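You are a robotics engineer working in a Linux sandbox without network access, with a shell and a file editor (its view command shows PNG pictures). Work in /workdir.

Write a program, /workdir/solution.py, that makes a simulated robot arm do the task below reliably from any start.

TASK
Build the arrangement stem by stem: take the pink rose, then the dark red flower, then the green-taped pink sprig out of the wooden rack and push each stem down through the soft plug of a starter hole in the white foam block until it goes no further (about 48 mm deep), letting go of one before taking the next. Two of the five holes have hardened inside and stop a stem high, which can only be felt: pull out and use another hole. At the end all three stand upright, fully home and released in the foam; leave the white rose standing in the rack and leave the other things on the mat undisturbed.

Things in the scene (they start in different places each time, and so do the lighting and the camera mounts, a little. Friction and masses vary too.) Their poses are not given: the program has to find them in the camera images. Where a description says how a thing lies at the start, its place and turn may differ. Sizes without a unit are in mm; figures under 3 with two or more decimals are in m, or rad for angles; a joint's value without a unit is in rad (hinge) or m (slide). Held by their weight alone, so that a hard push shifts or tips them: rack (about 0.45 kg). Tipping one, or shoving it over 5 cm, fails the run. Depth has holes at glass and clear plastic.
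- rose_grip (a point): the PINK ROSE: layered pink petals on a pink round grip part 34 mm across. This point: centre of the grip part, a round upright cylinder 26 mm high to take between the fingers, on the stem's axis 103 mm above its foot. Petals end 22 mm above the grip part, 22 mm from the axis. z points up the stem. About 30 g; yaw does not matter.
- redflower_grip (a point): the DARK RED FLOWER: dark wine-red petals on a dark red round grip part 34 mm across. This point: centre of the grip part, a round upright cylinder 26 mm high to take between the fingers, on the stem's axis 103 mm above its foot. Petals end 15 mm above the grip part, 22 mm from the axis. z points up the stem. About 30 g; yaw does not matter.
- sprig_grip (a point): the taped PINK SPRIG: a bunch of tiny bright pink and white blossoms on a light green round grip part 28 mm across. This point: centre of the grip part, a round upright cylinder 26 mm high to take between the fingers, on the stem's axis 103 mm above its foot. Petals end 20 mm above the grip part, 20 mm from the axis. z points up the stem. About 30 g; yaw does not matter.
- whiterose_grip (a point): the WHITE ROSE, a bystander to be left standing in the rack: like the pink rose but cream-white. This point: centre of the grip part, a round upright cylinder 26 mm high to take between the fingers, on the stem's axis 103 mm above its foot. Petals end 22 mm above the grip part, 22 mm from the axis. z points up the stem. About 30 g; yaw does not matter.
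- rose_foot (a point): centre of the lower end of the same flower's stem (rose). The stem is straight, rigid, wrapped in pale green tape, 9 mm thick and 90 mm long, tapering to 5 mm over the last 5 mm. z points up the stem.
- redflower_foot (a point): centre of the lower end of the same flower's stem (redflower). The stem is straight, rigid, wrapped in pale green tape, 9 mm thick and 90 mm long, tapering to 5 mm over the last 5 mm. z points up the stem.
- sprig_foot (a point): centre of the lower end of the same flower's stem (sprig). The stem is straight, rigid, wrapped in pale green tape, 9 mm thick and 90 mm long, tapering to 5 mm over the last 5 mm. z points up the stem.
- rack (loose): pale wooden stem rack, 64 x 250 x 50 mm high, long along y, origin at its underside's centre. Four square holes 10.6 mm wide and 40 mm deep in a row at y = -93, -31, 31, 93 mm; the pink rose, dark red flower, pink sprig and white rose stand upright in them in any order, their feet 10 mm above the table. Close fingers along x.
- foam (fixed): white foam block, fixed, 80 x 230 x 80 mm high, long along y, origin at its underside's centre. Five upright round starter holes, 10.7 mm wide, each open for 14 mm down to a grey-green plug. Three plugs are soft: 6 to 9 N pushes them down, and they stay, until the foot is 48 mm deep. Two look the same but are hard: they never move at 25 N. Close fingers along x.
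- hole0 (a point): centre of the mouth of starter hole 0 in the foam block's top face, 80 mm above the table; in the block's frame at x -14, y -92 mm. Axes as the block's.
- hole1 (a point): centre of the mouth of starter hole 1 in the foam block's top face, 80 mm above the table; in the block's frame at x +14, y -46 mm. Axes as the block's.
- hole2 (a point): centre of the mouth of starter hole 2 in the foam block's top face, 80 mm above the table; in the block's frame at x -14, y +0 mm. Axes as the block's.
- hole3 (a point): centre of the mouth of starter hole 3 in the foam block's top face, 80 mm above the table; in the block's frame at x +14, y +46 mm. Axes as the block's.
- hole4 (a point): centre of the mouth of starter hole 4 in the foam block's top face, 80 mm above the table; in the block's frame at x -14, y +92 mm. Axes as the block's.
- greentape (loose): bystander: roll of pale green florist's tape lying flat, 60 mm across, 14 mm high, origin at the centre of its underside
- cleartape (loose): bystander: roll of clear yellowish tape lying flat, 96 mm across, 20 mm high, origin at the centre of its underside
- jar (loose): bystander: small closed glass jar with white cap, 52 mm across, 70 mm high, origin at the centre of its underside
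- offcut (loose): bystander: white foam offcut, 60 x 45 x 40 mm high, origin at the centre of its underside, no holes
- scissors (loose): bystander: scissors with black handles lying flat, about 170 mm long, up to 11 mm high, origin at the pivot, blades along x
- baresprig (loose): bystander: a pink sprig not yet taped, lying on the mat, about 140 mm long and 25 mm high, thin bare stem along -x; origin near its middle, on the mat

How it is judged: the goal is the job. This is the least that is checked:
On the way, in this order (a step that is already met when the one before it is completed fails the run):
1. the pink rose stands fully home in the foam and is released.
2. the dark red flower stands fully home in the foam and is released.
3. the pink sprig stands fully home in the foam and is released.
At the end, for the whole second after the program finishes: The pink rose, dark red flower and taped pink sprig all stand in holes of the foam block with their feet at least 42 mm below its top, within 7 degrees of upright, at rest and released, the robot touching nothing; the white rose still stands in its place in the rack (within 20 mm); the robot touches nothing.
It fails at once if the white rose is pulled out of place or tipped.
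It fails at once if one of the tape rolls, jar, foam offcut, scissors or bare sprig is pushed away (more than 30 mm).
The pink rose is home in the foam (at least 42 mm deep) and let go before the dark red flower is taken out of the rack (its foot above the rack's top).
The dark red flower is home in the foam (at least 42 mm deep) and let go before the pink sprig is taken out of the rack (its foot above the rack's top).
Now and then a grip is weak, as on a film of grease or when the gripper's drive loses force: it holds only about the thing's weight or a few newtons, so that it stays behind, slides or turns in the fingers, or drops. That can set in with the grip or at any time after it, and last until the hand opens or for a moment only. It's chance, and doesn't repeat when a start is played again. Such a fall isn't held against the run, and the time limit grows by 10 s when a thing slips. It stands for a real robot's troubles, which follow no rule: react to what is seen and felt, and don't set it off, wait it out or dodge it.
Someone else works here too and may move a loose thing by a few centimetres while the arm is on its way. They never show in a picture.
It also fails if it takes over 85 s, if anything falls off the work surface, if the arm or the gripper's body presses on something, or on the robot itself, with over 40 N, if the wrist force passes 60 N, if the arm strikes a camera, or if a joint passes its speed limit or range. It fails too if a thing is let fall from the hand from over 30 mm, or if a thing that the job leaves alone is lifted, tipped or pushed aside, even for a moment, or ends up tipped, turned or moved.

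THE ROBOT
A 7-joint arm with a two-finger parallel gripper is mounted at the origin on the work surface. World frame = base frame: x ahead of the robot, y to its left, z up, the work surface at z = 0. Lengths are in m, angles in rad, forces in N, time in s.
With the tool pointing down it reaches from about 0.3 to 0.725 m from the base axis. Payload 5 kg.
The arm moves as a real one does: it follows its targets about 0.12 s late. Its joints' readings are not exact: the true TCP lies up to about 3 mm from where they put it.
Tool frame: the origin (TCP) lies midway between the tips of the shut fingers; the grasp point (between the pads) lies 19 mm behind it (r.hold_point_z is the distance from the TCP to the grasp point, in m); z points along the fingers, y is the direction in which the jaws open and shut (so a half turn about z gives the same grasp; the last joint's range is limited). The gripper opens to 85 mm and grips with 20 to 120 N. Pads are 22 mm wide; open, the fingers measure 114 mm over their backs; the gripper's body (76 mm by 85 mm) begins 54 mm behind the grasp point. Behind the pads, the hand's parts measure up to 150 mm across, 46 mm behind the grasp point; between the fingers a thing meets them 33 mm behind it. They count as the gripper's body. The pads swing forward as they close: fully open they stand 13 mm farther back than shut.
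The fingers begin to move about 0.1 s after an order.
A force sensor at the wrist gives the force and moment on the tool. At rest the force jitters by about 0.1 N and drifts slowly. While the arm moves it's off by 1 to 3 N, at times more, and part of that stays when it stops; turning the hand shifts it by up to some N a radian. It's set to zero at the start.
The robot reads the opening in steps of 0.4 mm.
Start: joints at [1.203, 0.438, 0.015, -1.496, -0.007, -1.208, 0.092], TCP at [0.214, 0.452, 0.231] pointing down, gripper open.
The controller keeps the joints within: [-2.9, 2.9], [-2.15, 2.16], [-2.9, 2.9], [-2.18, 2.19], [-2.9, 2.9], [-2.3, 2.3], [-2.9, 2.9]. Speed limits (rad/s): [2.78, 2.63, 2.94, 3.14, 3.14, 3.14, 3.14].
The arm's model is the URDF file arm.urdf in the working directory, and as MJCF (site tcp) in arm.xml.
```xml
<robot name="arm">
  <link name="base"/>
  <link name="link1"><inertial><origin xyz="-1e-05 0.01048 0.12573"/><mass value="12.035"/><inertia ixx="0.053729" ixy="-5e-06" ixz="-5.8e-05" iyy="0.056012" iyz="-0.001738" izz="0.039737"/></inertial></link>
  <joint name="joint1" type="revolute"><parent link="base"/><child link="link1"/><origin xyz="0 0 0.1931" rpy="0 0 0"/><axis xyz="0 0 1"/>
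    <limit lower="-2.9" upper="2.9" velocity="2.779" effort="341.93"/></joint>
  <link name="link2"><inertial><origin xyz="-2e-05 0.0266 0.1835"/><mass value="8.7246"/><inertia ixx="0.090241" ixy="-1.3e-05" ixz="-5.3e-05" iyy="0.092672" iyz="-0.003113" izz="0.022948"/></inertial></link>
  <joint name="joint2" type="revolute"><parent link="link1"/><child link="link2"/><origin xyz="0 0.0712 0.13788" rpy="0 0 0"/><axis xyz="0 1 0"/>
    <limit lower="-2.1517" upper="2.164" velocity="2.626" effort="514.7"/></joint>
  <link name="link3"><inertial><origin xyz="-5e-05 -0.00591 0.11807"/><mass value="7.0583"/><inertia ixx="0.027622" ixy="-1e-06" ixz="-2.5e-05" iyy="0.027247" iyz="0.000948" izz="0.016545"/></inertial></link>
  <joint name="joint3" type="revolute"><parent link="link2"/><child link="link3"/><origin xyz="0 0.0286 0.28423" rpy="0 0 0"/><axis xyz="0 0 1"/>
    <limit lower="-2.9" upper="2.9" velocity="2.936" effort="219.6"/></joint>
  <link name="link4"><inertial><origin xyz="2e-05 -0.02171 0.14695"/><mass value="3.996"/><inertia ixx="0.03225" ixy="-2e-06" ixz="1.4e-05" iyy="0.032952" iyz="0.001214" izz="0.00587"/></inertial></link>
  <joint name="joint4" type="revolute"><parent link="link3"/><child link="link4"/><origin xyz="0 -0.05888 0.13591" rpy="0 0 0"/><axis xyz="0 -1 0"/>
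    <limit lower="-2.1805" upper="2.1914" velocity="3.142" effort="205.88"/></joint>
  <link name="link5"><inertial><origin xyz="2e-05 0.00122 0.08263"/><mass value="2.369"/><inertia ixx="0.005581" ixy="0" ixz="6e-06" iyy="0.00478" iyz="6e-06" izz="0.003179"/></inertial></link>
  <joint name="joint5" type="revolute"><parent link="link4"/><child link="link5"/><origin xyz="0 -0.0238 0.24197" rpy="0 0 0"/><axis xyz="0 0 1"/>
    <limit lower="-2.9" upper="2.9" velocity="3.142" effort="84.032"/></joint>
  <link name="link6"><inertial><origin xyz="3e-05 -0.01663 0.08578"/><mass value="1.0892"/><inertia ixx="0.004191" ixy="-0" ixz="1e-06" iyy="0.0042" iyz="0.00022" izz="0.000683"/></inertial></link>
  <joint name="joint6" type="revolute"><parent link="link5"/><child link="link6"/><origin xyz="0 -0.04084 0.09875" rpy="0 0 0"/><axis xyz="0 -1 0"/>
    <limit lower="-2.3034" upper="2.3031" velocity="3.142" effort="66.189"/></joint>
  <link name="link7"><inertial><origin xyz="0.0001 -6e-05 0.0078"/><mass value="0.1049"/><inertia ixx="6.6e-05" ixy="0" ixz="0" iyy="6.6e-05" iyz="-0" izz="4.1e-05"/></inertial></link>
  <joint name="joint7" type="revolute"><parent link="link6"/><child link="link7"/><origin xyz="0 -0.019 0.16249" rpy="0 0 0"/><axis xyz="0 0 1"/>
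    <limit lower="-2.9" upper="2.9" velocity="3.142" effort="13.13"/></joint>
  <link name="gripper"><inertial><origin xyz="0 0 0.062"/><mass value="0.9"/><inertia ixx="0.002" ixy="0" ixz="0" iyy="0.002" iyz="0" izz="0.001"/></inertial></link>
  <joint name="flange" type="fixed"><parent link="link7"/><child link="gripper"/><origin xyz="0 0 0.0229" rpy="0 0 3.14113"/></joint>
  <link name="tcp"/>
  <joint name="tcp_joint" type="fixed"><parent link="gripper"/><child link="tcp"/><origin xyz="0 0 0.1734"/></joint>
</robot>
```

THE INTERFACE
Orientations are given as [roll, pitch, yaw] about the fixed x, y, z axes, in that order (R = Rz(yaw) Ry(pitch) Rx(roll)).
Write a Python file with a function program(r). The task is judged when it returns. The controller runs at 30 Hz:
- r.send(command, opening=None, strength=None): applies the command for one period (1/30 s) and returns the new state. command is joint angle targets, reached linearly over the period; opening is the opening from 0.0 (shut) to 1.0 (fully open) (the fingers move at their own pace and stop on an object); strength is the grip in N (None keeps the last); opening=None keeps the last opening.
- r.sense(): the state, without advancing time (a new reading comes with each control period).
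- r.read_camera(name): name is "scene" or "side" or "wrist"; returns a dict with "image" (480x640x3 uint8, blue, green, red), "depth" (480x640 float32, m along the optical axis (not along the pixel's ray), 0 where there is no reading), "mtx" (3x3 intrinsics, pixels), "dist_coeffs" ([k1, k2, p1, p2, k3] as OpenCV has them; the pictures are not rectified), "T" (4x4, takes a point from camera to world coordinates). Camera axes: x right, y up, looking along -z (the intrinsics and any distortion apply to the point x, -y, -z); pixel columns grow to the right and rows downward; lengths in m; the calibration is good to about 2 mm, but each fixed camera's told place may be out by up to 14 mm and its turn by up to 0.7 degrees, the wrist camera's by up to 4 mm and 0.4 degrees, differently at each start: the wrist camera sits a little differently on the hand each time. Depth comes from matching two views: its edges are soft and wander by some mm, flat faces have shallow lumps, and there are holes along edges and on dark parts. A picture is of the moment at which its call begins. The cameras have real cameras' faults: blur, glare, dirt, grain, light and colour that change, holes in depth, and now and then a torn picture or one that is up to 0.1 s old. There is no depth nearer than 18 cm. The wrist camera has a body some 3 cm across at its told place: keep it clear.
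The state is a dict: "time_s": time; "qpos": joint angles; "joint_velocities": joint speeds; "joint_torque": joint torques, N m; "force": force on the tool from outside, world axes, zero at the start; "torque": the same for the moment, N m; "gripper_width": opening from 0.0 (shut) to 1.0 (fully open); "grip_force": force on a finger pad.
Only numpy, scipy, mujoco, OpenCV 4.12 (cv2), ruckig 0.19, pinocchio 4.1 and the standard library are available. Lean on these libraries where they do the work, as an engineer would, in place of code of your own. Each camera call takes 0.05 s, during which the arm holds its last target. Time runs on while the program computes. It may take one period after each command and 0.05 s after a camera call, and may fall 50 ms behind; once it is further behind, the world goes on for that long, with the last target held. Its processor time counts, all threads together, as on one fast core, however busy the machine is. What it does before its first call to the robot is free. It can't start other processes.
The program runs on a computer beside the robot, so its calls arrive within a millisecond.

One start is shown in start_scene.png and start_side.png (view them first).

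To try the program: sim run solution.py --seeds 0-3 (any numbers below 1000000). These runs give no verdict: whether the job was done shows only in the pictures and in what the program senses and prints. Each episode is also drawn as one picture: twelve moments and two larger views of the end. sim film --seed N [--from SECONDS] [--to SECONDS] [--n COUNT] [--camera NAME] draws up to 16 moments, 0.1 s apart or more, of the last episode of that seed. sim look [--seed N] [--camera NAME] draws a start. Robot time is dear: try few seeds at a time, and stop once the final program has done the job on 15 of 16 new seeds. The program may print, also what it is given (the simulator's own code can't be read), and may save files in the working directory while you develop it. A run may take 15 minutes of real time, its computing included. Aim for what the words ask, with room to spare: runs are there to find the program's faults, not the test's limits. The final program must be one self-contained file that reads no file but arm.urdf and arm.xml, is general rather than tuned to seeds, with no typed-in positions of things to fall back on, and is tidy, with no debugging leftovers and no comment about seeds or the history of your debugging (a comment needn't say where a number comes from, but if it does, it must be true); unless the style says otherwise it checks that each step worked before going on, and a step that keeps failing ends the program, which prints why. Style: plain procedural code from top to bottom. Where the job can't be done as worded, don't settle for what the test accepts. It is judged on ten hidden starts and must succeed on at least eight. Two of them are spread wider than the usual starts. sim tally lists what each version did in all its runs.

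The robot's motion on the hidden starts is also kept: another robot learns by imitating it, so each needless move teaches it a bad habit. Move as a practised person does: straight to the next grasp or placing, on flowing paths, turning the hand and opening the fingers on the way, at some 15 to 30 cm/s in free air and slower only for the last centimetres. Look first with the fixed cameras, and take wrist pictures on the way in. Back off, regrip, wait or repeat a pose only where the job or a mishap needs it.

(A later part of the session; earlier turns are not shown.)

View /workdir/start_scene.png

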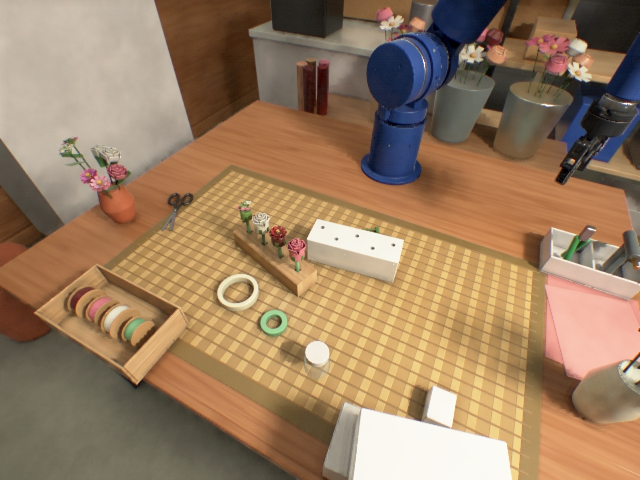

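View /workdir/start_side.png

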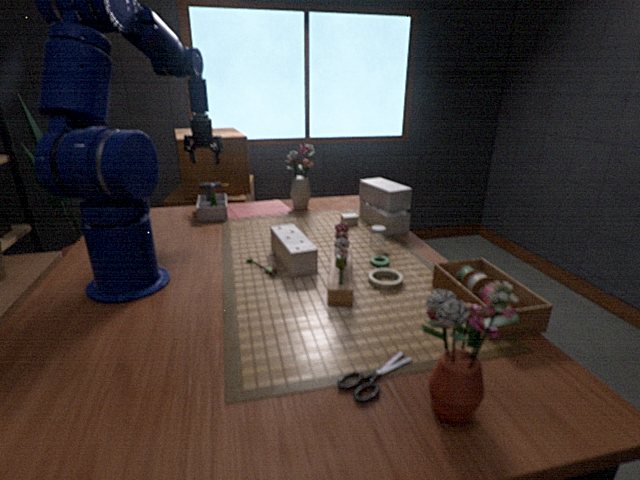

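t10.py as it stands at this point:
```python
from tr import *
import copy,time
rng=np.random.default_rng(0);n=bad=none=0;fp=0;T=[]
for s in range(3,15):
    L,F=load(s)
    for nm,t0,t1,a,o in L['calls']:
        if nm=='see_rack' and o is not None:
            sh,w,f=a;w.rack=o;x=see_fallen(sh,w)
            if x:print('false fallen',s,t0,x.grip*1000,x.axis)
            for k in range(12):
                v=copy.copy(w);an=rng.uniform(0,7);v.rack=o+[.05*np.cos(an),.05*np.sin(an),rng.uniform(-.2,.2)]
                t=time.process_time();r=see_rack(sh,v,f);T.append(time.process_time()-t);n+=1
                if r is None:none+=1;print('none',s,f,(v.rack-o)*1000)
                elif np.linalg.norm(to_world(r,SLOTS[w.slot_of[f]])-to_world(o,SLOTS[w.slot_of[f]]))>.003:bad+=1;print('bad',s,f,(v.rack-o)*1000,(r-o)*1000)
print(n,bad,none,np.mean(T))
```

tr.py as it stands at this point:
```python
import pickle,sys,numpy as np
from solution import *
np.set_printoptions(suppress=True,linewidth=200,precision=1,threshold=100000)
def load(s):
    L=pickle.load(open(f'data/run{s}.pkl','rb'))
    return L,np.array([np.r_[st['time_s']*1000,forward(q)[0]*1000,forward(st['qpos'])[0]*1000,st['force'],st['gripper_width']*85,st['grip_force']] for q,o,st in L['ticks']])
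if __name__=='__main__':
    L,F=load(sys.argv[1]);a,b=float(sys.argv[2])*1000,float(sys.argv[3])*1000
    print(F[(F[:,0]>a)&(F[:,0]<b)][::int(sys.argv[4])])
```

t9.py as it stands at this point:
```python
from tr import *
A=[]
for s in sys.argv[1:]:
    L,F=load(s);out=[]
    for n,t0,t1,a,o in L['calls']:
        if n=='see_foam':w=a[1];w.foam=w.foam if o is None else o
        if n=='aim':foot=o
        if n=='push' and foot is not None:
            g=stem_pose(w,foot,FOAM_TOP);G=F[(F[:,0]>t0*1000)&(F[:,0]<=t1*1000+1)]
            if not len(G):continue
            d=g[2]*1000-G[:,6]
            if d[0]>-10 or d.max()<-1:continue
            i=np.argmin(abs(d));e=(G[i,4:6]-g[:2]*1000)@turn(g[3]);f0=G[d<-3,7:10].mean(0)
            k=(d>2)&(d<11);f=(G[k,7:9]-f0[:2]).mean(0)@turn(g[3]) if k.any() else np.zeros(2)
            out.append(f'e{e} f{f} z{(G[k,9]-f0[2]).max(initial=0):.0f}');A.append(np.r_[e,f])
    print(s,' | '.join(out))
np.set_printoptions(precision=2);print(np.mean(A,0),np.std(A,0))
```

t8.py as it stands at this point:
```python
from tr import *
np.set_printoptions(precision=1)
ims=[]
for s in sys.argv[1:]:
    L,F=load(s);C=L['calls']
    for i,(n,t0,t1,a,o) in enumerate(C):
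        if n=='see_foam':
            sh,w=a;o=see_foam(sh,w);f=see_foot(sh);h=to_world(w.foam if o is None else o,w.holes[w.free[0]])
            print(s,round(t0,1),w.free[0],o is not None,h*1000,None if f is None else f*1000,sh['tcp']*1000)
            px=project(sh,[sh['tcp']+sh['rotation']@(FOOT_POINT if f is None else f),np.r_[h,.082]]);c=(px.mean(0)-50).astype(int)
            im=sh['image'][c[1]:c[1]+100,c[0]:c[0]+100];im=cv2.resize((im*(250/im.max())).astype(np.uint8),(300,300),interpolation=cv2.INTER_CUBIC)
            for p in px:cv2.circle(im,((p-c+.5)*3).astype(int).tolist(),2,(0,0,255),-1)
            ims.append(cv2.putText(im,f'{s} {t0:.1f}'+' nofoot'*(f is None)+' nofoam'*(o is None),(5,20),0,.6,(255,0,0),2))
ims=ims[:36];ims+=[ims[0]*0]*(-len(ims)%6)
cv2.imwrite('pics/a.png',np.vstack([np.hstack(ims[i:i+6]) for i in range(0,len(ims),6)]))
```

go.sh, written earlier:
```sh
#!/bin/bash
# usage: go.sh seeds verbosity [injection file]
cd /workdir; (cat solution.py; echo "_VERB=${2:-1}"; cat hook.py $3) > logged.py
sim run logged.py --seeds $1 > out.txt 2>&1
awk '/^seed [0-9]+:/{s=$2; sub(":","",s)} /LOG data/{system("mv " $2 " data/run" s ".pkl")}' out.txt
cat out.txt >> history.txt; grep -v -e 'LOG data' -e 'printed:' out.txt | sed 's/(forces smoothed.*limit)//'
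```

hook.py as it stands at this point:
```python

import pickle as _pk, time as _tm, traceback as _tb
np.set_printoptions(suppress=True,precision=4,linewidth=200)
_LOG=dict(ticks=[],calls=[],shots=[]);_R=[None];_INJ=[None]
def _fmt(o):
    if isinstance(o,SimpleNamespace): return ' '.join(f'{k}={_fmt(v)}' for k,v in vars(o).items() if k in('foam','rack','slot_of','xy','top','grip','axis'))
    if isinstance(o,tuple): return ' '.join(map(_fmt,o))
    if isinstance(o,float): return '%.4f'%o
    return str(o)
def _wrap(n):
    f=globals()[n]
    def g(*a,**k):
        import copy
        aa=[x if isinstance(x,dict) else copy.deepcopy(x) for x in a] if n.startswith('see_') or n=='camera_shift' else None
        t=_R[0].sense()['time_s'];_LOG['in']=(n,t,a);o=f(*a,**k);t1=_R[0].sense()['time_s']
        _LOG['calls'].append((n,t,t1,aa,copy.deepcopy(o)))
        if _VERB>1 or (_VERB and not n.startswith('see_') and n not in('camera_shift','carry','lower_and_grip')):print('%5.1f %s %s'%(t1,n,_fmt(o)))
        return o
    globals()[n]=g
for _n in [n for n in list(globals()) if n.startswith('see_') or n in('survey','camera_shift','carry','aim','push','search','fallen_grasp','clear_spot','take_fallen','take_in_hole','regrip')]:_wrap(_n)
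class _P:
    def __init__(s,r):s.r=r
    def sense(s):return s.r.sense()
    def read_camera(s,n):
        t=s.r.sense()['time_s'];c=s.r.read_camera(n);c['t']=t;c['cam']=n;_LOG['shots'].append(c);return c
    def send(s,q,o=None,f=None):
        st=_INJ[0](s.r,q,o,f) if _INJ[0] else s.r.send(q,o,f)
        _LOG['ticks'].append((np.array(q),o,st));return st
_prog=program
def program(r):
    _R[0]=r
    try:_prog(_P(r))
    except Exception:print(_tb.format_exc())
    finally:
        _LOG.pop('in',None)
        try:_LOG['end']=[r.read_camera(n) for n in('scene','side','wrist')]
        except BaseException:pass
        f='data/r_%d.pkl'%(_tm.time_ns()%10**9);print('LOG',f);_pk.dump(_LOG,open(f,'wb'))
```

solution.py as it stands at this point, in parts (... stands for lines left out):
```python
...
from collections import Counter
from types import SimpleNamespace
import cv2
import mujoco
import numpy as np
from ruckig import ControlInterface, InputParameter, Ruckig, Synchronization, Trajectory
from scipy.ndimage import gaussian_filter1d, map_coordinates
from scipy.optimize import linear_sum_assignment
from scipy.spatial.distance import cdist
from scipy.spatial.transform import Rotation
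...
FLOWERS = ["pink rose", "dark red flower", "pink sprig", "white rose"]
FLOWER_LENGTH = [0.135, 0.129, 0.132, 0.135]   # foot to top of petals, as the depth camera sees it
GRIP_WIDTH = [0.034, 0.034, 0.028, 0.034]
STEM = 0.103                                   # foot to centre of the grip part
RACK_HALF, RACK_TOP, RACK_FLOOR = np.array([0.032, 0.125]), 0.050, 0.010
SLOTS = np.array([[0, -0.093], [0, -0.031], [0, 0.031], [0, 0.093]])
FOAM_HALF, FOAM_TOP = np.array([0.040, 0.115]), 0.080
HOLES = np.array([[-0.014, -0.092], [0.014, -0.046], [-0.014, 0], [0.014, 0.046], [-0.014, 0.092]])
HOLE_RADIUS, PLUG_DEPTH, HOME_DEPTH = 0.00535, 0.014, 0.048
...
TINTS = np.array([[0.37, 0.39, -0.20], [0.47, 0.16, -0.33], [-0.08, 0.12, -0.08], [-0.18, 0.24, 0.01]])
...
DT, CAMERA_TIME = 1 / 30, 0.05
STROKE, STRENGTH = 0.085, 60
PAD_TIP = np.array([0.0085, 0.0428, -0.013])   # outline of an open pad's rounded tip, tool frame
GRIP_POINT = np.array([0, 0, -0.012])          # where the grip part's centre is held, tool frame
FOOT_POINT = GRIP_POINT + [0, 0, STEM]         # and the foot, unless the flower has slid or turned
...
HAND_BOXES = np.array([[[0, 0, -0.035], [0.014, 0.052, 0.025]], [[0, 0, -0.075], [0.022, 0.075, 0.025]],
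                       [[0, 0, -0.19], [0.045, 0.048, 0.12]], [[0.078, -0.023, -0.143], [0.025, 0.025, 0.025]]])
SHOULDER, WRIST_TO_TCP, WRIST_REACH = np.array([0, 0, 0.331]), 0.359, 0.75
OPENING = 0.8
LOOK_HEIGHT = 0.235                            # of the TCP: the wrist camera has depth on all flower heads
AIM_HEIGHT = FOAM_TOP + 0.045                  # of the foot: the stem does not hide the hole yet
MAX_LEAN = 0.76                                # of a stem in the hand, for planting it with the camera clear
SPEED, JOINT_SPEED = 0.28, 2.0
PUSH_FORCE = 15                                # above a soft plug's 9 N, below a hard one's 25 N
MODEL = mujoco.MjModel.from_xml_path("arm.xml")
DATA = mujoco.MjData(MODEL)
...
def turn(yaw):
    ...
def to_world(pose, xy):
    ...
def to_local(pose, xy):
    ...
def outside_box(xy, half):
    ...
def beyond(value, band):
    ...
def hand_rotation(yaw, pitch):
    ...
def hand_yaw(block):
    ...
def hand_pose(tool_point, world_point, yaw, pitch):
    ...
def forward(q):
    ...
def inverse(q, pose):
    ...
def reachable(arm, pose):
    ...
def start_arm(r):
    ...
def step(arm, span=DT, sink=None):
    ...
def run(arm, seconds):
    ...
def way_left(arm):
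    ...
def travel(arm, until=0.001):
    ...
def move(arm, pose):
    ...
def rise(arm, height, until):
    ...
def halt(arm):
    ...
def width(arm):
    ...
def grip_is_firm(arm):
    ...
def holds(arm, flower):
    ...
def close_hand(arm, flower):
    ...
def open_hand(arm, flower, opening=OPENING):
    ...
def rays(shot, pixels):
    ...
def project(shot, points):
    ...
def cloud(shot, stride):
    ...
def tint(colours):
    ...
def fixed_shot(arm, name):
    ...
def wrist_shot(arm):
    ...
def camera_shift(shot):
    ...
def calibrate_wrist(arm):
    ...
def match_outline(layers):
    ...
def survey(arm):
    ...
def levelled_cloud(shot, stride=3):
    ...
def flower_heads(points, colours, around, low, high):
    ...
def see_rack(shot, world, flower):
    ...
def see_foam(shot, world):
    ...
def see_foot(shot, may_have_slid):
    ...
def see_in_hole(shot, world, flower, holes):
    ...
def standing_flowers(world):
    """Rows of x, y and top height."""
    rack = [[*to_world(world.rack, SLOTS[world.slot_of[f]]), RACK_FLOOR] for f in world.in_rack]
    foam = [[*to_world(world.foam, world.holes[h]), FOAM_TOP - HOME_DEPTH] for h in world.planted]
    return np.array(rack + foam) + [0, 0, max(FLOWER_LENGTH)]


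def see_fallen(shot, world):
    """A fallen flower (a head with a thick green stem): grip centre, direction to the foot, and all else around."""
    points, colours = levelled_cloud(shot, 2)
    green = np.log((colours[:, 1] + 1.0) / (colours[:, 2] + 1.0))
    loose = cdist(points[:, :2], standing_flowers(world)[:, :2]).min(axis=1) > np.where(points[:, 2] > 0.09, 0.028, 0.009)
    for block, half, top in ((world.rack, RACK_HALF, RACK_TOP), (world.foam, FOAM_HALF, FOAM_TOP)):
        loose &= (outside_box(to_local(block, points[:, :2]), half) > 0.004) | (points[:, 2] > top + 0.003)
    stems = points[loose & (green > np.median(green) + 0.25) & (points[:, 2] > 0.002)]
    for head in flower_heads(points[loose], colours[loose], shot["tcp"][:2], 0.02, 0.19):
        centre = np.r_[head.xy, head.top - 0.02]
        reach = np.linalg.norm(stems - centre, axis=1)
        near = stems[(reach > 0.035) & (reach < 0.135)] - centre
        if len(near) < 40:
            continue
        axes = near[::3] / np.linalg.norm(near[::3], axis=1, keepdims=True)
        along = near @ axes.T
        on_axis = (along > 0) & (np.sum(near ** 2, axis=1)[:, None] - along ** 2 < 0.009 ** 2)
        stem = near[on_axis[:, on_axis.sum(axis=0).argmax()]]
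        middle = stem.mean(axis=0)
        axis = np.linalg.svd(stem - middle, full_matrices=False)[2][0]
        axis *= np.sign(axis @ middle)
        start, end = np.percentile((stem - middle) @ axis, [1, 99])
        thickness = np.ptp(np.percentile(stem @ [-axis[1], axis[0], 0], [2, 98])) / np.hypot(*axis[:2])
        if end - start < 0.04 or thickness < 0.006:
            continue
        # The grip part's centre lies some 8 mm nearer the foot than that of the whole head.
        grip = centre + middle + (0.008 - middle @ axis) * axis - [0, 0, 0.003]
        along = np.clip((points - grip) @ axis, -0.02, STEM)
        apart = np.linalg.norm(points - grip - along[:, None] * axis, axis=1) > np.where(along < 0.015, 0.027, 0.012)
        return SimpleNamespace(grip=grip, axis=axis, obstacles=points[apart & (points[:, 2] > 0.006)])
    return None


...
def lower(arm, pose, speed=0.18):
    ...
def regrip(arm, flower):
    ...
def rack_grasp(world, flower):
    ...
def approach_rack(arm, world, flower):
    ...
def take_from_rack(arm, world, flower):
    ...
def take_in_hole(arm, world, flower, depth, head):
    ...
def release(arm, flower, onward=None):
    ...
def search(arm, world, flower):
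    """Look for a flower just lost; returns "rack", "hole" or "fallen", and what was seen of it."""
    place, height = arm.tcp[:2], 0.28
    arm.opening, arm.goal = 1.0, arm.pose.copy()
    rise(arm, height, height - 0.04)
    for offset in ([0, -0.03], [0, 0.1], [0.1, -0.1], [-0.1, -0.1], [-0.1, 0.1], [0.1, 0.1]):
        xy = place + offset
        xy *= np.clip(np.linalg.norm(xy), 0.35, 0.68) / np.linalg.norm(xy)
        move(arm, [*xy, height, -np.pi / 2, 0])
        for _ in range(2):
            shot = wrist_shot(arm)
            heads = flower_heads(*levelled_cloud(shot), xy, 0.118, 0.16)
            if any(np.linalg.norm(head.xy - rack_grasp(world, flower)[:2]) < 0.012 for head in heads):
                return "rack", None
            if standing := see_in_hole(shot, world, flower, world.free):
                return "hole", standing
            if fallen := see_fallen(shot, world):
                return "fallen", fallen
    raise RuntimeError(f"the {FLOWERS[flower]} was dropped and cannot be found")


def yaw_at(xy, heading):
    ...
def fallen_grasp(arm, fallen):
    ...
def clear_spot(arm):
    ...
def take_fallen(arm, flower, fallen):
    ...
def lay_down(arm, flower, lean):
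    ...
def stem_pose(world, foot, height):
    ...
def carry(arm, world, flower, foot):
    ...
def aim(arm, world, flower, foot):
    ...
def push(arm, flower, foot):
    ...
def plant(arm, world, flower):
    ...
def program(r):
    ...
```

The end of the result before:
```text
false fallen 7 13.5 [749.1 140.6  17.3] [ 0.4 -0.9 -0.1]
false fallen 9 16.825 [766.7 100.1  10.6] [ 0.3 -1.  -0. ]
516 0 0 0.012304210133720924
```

```bash
cd /workdir; sed -i 's/if end - start < 0.04 or thickness < 0.006:/if end - start < 0.04 or not 0.006 < thickness < 0.013 or np.linalg.norm(np.cross(middle, axis)) > 0.012:/' solution.py
OPENBLAS_NUM_THREADS=1 python t10.py; python - <<'E'
from tr import *
for s in(12,13,14):
    for nm,t0,t1,a,o in load(s)[0]['calls']:
        if nm=='see_fallen':print(s,o is not None,see_fallen(*a) is not None)
E
cat > inj_hole.py <<'E'
# test only: the grip goes slack in the hole until the hand is opened; flower 0 feels it, flower 1 does not (grease)
_S=dict(on=False,done=set())
def _inj(r,q,o,f):
    n,t0,a=_LOG.get('in',(None,0,0))
    if n=='push' and a[1] not in _S['done'] and a[0].tcp[2]<(.158,.158,.145)[a[1]] and o==0:
        _S['done'].add(a[1]);_S.update(on=True,f=a[1]);print('SLACK',r.sense()['time_s'])
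    if o>0:_S['on']=False
    if not _S['on']:return r.send(q,o,f)
    st=dict(r.send(q,(GRIP_WIDTH[_S['f']]+.0004)/.085,f))
    if _S['f']:st['grip_force']=59.
    return st
_INJ[0]=_inj
E
./go.sh 15-17 1 inj_hole.py; python t9.py 15 16 17
```

```text
516 0 0 0.011470914387596906
12 True True
12 True True
13 True True
14 True True
seed 15: stopped at 54.93 s: the program stopped with an error, or used up its computing time (54.93 s, 0.43 s of it while the program computed)
  peaks : {'wrist_N': 21.19, 'joint_speed': 0.26}
    Traceback (most recent call last):
      File "/workdir/logged.py", line 935, in program
        f='data/r_%d.pkl'%(_tm.time_ns()%10**9);print('LOG',f);_pk.dump(_LOG,open(f,'wb'))
                                                               ~~~~~~~~^^^^^^^^^^^^^^^^^^^
    OSError: [Errno 27] File too large
      0.5 survey foam=[ 0.5175  0.1775 -0.2618] rack=[ 0.4975 -0.2825 -0.1745] slot_of=[3 1 2 0]
    Weak grip on the pink rose in the rack: gripping again.
    The stem and the hole are not clearly seen together: trying by feel.
     11.1 aim [0.    0.    0.091]
    SLACK 12.5667
    Weak grip on the pink rose: gripping again.
     13.1 regrip True
     14.9 push 0.0490 True
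    The pink rose stands 49 mm deep in hole 4.
    Weak grip on the dark red flower in the rack: gripping again.
    The stem and the hole are not clearly seen together: trying by feel.
     25.3 aim [0.    0.    0.091]
     26.8 push 0.0127 True
    Hole 3 is hard.
    The stem and the hole are not clearly seen together: trying by feel.
     29.2 aim [0.    0.    0.091]
    SLACK 30.7667
     33.2 push 0.0603 False
    The dark red flower stands 25 mm deep in hole 2.
     36.0 take_in_hole True
    Weak grip on the dark red flower: gripping again.
     36.4 regrip True
     38.0 push 0.0516 True
    The dark red flower stands 49 mm deep in hole 2.
    The stem and the hole are not clearly seen together: trying by feel.
     45.9 aim [0.    0.    0.091]
    SLACK 48.0833
     49.9 push 0.0601 False
    The pink sprig stands 31 mm deep in hole 1.
     52.7 take_in_hole True
     53.6 push 0.0474 True
    The pink sprig stands 48 mm deep in hole 1.
    All three flowers are home.
seed 16: stopped at 33.12 s: the force at the wrist passed 60 N (33.12 s, 0.46 s of it while the program computed)
  peaks : {'wrist_N': 61.88, 'joint_speed': 0.29}
      0.5 survey foam=[ 0.4625  0.1775 -0.0873] rack=[ 0.4325 -0.0975 -0.2618] slot_of=[0 1 3 2]
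      8.6 aim [ 0.0015 -0.0008  0.091 ]
    SLACK 10.025
    Weak grip on the pink rose: gripping again.
     10.5 regrip True
     10.9 push 0.0153 True
    Hole 4 is hard.
     11.8 aim [ 0.0009 -0.0009  0.091 ]
     14.9 push 0.0494 True
    The pink rose stands 48 mm deep in hole 3.
     21.4 aim [-0.001  -0.0015  0.091 ]
    SLACK 22.8917
     24.6 push 0.0508 True
    Looking for the dark red flower.
     26.9 search fallen grip=[0.4201 0.2061 0.1575] axis=[ 0.2693 -0.3037 -0.9139]
     26.9 fallen_grasp [ 0.4233  0.2025  0.1525 -0.8453 -0.418 ] 0
     29.4 take_fallen 0
     31.0 aim [-0.0039 -0.0001  0.1002]
     33.1 push 0.0221 True
    Hole 2 is hard.
seed 17: ran (47.98 s, 0.44 s of it while the program computed)
  peaks : {'wrist_N': 22.54, 'joint_speed': 0.27}
      0.5 survey foam=[ 0.5375  0.1175 -0.0873] rack=[ 0.5325 -0.2025 -0.1745] slot_of=[0 3 2 1]
      9.4 aim [0.0005 0.0007 0.091 ]
     10.9 push 0.0127 True
    Hole 4 is hard.
     11.8 aim [0.0004 0.001  0.091 ]
    SLACK 13.3583
    Weak grip on the pink rose: gripping again.
     13.9 regrip True
     15.6 push 0.0484 True
    The pink rose stands 50 mm deep in hole 3.
     20.9 aim [-0.0011 -0.0001  0.091 ]
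    SLACK 22.375
     24.8 push 0.0601 False
    The dark red flower stands 26 mm deep in hole 2.
     27.6 take_in_hole True
     28.8 push 0.0491 True
    The dark red flower stands 49 mm deep in hole 2.
     34.3 aim [ 0.0009 -0.0002  0.091 ]
     36.0 push 0.0152 True
    Hole 1 is hard.
     36.9 aim [-0.     -0.0007  0.091 ]
    SLACK 39.0917
     40.9 push 0.0600 False
    The pink sprig stands 31 mm deep in hole 0.
     44.1 take_in_hole True
     45.4 push 0.0490 True
    The pink sprig stands 49 mm deep in hole 0.
    All three flowers are home.
seed 15 drawn, picture: /workdir/pics/film_26_15.png
seed 16 drawn, picture: /workdir/pics/film_26_16.png
seed 17 drawn, picture: /workdir/pics/film_26_17.png
3 run
Traceback (most recent call last):
  File "/workdir/t9.py", line 4, in <module>
    L,F=load(s);out=[]
        ~~~~^^^
  File "/workdir/tr.py", line 5, in load
    L=pickle.load(open(f'data/run{s}.pkl','rb'))
_pickle.UnpicklingError: pickle data was truncated
```

```bash
cd /workdir; ls -la data/run1[56].pkl; python tr.py 16 22.7 25.4 3;  python tr.py 16 28.9 33.2 2; sim film --seed 16 --from 23.5 --to 33.1 --n 16 --camera wrist
sed -i "s/c\['cam'\]=n;_LOG\['shots'\].append(c)/c['cam']=n/; s/        _LOG\['calls'\].append/        if aa is None or sum(c[3] is not None for c in _LOG['calls'])<55:_LOG['calls'].append/" hook.py
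cat > inj_stop.py <<'E'
def _inj(r,q,o,f):
    if r.sense()['time_s']>9.6:raise RuntimeError('test over')
    return r.send(q,o,f)
_INJ[0]=_inj
E
./go.sh 15 2 inj_stop.py | head -24; python t8.py 15 | head -5
```

View /workdir/pics/a.png

```text
-rw-r--r-- 1 agent agent 67108864 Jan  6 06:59 data/run15.pkl
-rw-r--r-- 1 agent agent 37556564 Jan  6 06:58 data/run16.pkl
[[22725.    443.5   177.7   158.5   443.4   177.8   160.3    -2.      7.3     0.5    32.2    59.8]
 [22825.    443.5   177.7   157.3   443.4   177.7   158.5    -1.4     7.2    -0.5    32.2    59.8]
 [22925.    443.5   177.7   156.1   443.6   177.8   157.5    -1.4     7.1    -0.1    32.2    59. ]
 [23025.    443.5   177.7   154.9   443.7   177.9   156.5    -1.7     6.9     0.     34.2    59. ]
 [23125.    443.5   177.7   153.7   443.7   177.9   155.3    -2.      6.7     0.1    34.5    59. ]
 [23225.    443.5   177.7   152.    443.6   177.8   154.     -1.6     7.      0.4    34.5    59. ]
 [23325.    443.5   177.7   147.7   443.9   177.9   152.3    -1.7     6.6     0.4    34.5    59. ]
 [23425.    443.5   177.7   143.2   444.    178.    148.8    -1.2     6.1     0.9    34.5    59. ]
 [23525.    443.5   177.7   138.7   443.6   177.7   143.9    -1.5     6.3     0.6    34.5    59. ]
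 [23625.    443.5   177.7   134.2   443.4   177.6   139.1    -1.2     6.6     0.2    34.5    59. ]
 [23725.    443.5   177.7   129.8   443.5   177.7   134.6    -1.3     6.6     0.     34.5    59. ]
 [23825.    443.5   177.7   127.2   443.5   177.6   130.4    -1.4     7.1     0.3    34.5    59. ]
 [23925.    443.5   177.7   126.    443.1   177.7   127.2    -1.3     7.3     0.1    34.5    59. ]
 [24025.    443.5   177.7   124.8   443.3   177.9   125.9    -1.5     6.6     0.2    34.5    59. ]
 [24125.    443.5   177.7   123.6   443.5   178.4   125.1    -1.8     7.      0.     34.5    59. ]
 [24225.    443.5   177.7   122.4   443.5   178.5   124.1    -1.4     6.7     0.4    34.5    59. ]
 [24325.    443.5   177.7   121.2   443.4   178.4   122.8    -1.3     6.9     0.4    34.5    59. ]
 [24425.    443.5   177.7   120.    443.3   178.4   121.4    -1.8     7.2     1.8    34.5    59. ]
 [24525.    443.5   177.7   118.8   443.6   178.5   120.4    -2.7     7.1    11.3    34.5    59. ]
 [24625.    443.5   177.7   120.2   444.1   178.8   119.8    -1.5     7.     18.5    34.5     0. ]
 [24725.    443.5   177.7   120.2   444.    178.7   119.7    -1.7     7.      0.4    42.7     0. ]
 [24825.    443.5   177.7   124.1   444.    178.7   119.7    -1.7     7.      0.1    57.4     0. ]
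 [24925.    443.5   177.7   137.4   442.5   178.    119.8    -0.9     7.1    -0.5    67.9     0. ]
 [25025.    443.5   177.7   160.5   437.1   175.4   127.2    -2.7     6.9    -2.7    67.9     0. ]
 [25125.    443.5   177.7   188.3   437.9   175.9   148.1    -1.1     7.9    -1.7    67.9     0. ]
 [25225.    444.3   176.4   213.2   439.8   177.    176.3    -2.8     6.8    -0.7    67.9     0. ]
 [25325.    445.6   167.9   228.9   441.8   178.    203.3    -3.      7.8     0.9    67.9     0. ]]
[[28908.3   423.3   202.5   159.6   423.3   202.7   165.3    -2.5     4.2    -1.6    67.9     0. ]
 [28975.    423.3   202.5   156.3   423.2   202.7   161.8    -2.7     3.8    -1.4    67.9     0. ]
 [29041.7   423.3   202.5   153.3   423.2   202.8   158.4    -3.8     4.4    -1.6    67.9     0. ]
 [29108.3   423.3   202.5   152.5   423.1   202.8   155.3    -3.      4.     -1.     67.9     0. ]
 [29175.    423.3   202.5   152.5   422.9   202.5   153.     -3.1     4.4    -0.7    59.8     0. ]
 [29241.7   423.3   202.5   152.5   422.8   202.4   151.9    -2.9     4.4    -1.     50.1     0. ]
 [29308.3   423.3   202.5   152.5   422.9   202.6   151.9    -3.      4.4    -1.2    40.      0. ]
 [29375.    423.3   202.5   152.5   423.1   202.7   151.9    -3.1     4.5    -0.7    32.2    59.4]
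 [29441.7   423.3   202.5   153.    423.1   202.7   151.9    -3.      4.4    -1.     32.2    59.4]
 [29508.3   423.3   202.5   156.4   423.1   202.7   151.9    -3.      4.4    -1.     32.2    59.4]
 [29575.    423.3   202.5   164.2   423.1   202.7   151.9    -2.9     4.6    -1.5    32.2    59.4]
 [29641.7   423.3   202.5   176.2   422.6   201.5   153.9     1.1    10.     -4.6    32.2    59.9]
 [29708.3   423.4   202.4   190.4   421.9   200.5   161.3    -2.5     9.3    -4.4    32.2    60.1]
 [29775.    424.4   201.4   203.9   422.2   199.6   174.     -4.      3.3    -1.6    32.2    60. ]
 [29841.7   426.    199.6   213.8   423.    200.1   188.5    -3.5     5.5    -1.     32.2    60. ]
 [29908.3   427.5   197.9   219.4   423.9   200.6   201.9    -2.3     5.7    -0.8    32.2    60. ]
 [29975.    429.1   196.2   220.9   425.1   200.3   212.     -2.2     4.8     1.2    32.2    60. ]
 [30041.7   430.6   194.5   221.    426.8   199.2   217.8    -1.8     5.8    -1.2    32.2    60. ]
 [30108.3   432.1   192.8   221.    429.    197.3   221.7    -3.8     5.     -1.8    32.2    60. ]
 [30175.    433.7   191.1   221.    431.2   194.9   223.6    -3.2     4.     -1.8    32.2    59.9]
 [30241.7   435.2   189.3   221.    433.3   192.7   223.7    -3.5     4.6    -1.1    32.2    59.9]
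 [30308.3   436.8   187.6   221.    435.3   190.7   222.9    -1.8     5.4    -1.1    32.2    59.9]
 [30375.    438.3   185.9   221.    437.1   188.9   221.8    -3.1     5.8    -0.2    32.2    59.9]
 [30441.7   439.9   184.2   220.9   438.8   187.    221.     -2.6     7.4     0.3    32.2    59.9]
 [30508.3   441.4   182.5   219.5   438.8   184.2   219.2    -2.5     5.9     1.4    32.2    60. ]
 [30575.    443.    180.7   217.    438.7   181.3   217.5    -2.3     6.      0.7    32.2    60. ]
 [30641.7   444.5   179.1   216.    442.6   180.2   216.9    -1.7     5.3     0.5    32.2    60. ]
 [30758.3   445.    178.5   216.1   444.7   176.6   215.6    -2.3     6.4     0.2    32.2    60. ]
 [30825.    444.9   177.9   217.6   444.9   176.4   215.5    -1.9     6.2    -0.1    32.2    60. ]
 [30891.7   444.8   176.9   221.6   444.8   177.    215.9    -2.      6.8    -0.1    32.2    60. ]
 [30958.3   444.7   175.9   225.4   445.    177.2   216.9    -1.9     6.6    -0.6    32.2    60. ]
 [31075.    444.6   175.2   226.5   443.3   176.4   222.1    -1.3     6.9    -1.     32.2    60. ]
 [31141.7   444.5   175.1   223.8   444.3   176.9   225.2    -1.4     6.7     0.4    32.2    60. ]
 [31208.3   444.4   175.    218.    444.7   177.1   225.9    -1.5     6.9    -0.4    32.2    60. ]
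 [31275.    444.4   175.    211.3   444.9   177.2   225.6    -2.2     6.3     0.8    32.2    60. ]
 [31341.7   444.4   175.    204.6   446.6   178.1   222.4    -1.7     7.6     0.4    32.2    60. ]
 [31408.3   444.4   175.    198.4   446.    177.7   215.6    -1.8     7.9     1.4    32.2    60. ]
 [31475.    444.4   175.    193.6   444.7   176.6   207.     -2.4     6.9    -1.4    32.2    60. ]
 [31541.7   444.4   175.    190.5   443.8   175.7   199.     -1.8     7.4    -1.2    32.2    60. ]
 [31608.3   444.4   175.    188.3   443.6   175.2   193.1    -2.1     7.3     0.     32.2    60. ]
 [31675.    444.4   175.    186.3   443.8   175.1   189.4    -1.7     7.6    -0.2    32.2    60. ]
 [31741.7   444.4   175.    184.3   444.1   175.5   187.3    -1.8     7.     -0.5    32.2    60. ]
 [31808.3   444.4   175.    182.3   444.4   175.8   185.9    -2.      6.9    -0.2    32.2    60. ]
 [31875.    444.4   175.    180.3   444.6   175.9   184.3    -1.4     6.9    -0.2    32.2    60. ]
 [31941.7   444.4   175.    178.3   444.6   175.9   182.4    -1.6     6.9     0.2    32.2    60. ]
 [32008.3   444.4   175.    176.3   444.5   175.8   180.3    -1.      6.5     0.8    32.2    60. ]
 [32075.    444.4   175.    174.3   444.4   175.8   178.     -1.7     7.2     0.2    32.2    60. ]
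 [32141.7   444.4   175.    172.3   444.4   175.5   175.8    -1.5     7.3    -0.2    32.2    60. ]
 [32208.3   444.4   175.    170.3   444.5   174.9   173.8    -1.4     5.9     0.2    32.2    60. ]
 [32275.    444.4   175.    168.7   444.6   174.7   171.8    -1.5     6.7     4.6    32.2    60.1]
 [32341.7   444.4   175.    167.9   444.6   174.7   170.     -1.7     8.3     0.3    32.2    60.3]
 [32408.3   444.4   175.    167.1   444.6   174.7   168.6    -1.6     8.8     1.6    32.2    60.3]
 [32475.    444.4   175.    166.3   444.7   174.7   167.7    -1.9     9.4     2.4    32.2    60.3]
 [32541.7   444.4   175.1   165.5   444.8   174.8   167.     -2.2     9.5     4.     32.2    60.3]
 [32608.3   444.4   175.1   164.7   444.9   174.8   166.3    -1.4     9.3     0.     32.2    60.1]
 [32675.    444.4   175.2   163.9   444.9   174.8   165.6    -0.8     9.8     1.     32.2    60.1]
 [32741.7   444.4   175.2   163.1   444.8   174.8   164.7    -1.5     9.9     1.     32.2    60.2]
 [32808.3   444.4   175.3   162.3   444.7   174.8   163.8    -1.4     9.8     1.1    32.2    60.2]
 [32875.    444.4   175.3   161.    444.7   174.8   163.     -1.3     9.6     0.6    32.2    60.1]
 [32941.7   444.4   175.4   158.2   444.7   175.    161.9    -1.8     9.4     0.8    32.2    60.2]
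 [33008.3   444.4   175.5   155.2   444.9   175.2   160.3    -1.8    10.3     1.3    32.2    60.1]
 [33075.    444.4   175.6   152.2   445.1   175.2   158.1    -5.1    10.2    51.9    32.2    65.6]]
picture: /workdir/pics/part_1_16.png
seed 15: ran (11.12 s, 0.23 s of it while the program computed)
  peaks : {'wrist_N': 5.36, 'joint_speed': 0.26}
      0.3 survey foam=[ 0.5175  0.1775 -0.2618] rack=[ 0.4975 -0.2825 -0.1745] slot_of=[3 1 2 0]
      0.4 camera_shift [-0.0003  0.003   0.0021]
      0.5 camera_shift [-0.0004  0.003   0.0021]
      0.5 camera_shift [-0.0003  0.003   0.0021]
      4.0 see_rack [ 0.5094 -0.2775 -0.1745]
      4.4 see_rack [ 0.5083 -0.2771 -0.192 ]
      7.9 carry True
      8.2 see_foam [ 0.5234  0.1816 -0.2603]
      8.2 see_foot None
      8.5 see_foam [ 0.5237  0.1813 -0.2601]
      8.5 see_foot None
      8.6 see_foam [ 0.5238  0.1813 -0.2596]
      8.6 see_foot None
      8.7 see_foam [ 0.5236  0.1812 -0.2613]
      8.7 see_foot None
      8.8 see_foam [ 0.5236  0.1812 -0.2614]
      8.8 see_foot None
      8.8 see_foam [ 0.5236  0.1812 -0.2612]
      8.8 see_foot None
      8.9 see_foam [ 0.5235  0.1813 -0.2618]
      8.9 see_foot None
      9.0 see_foam [ 0.5237  0.1812 -0.2601]
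Traceback (most recent call last):
  File "/workdir/t8.py", line 8, in <module>
    sh,w=a;o=see_foam(sh,w);f=see_foot(sh);h=to_world(w.foam if o is None else o,w.holes[w.free[0]])
                              ~~~~~~~~^^^^
TypeError: see_foot() missing 1 required positional argument: 'may_have_slid'
```

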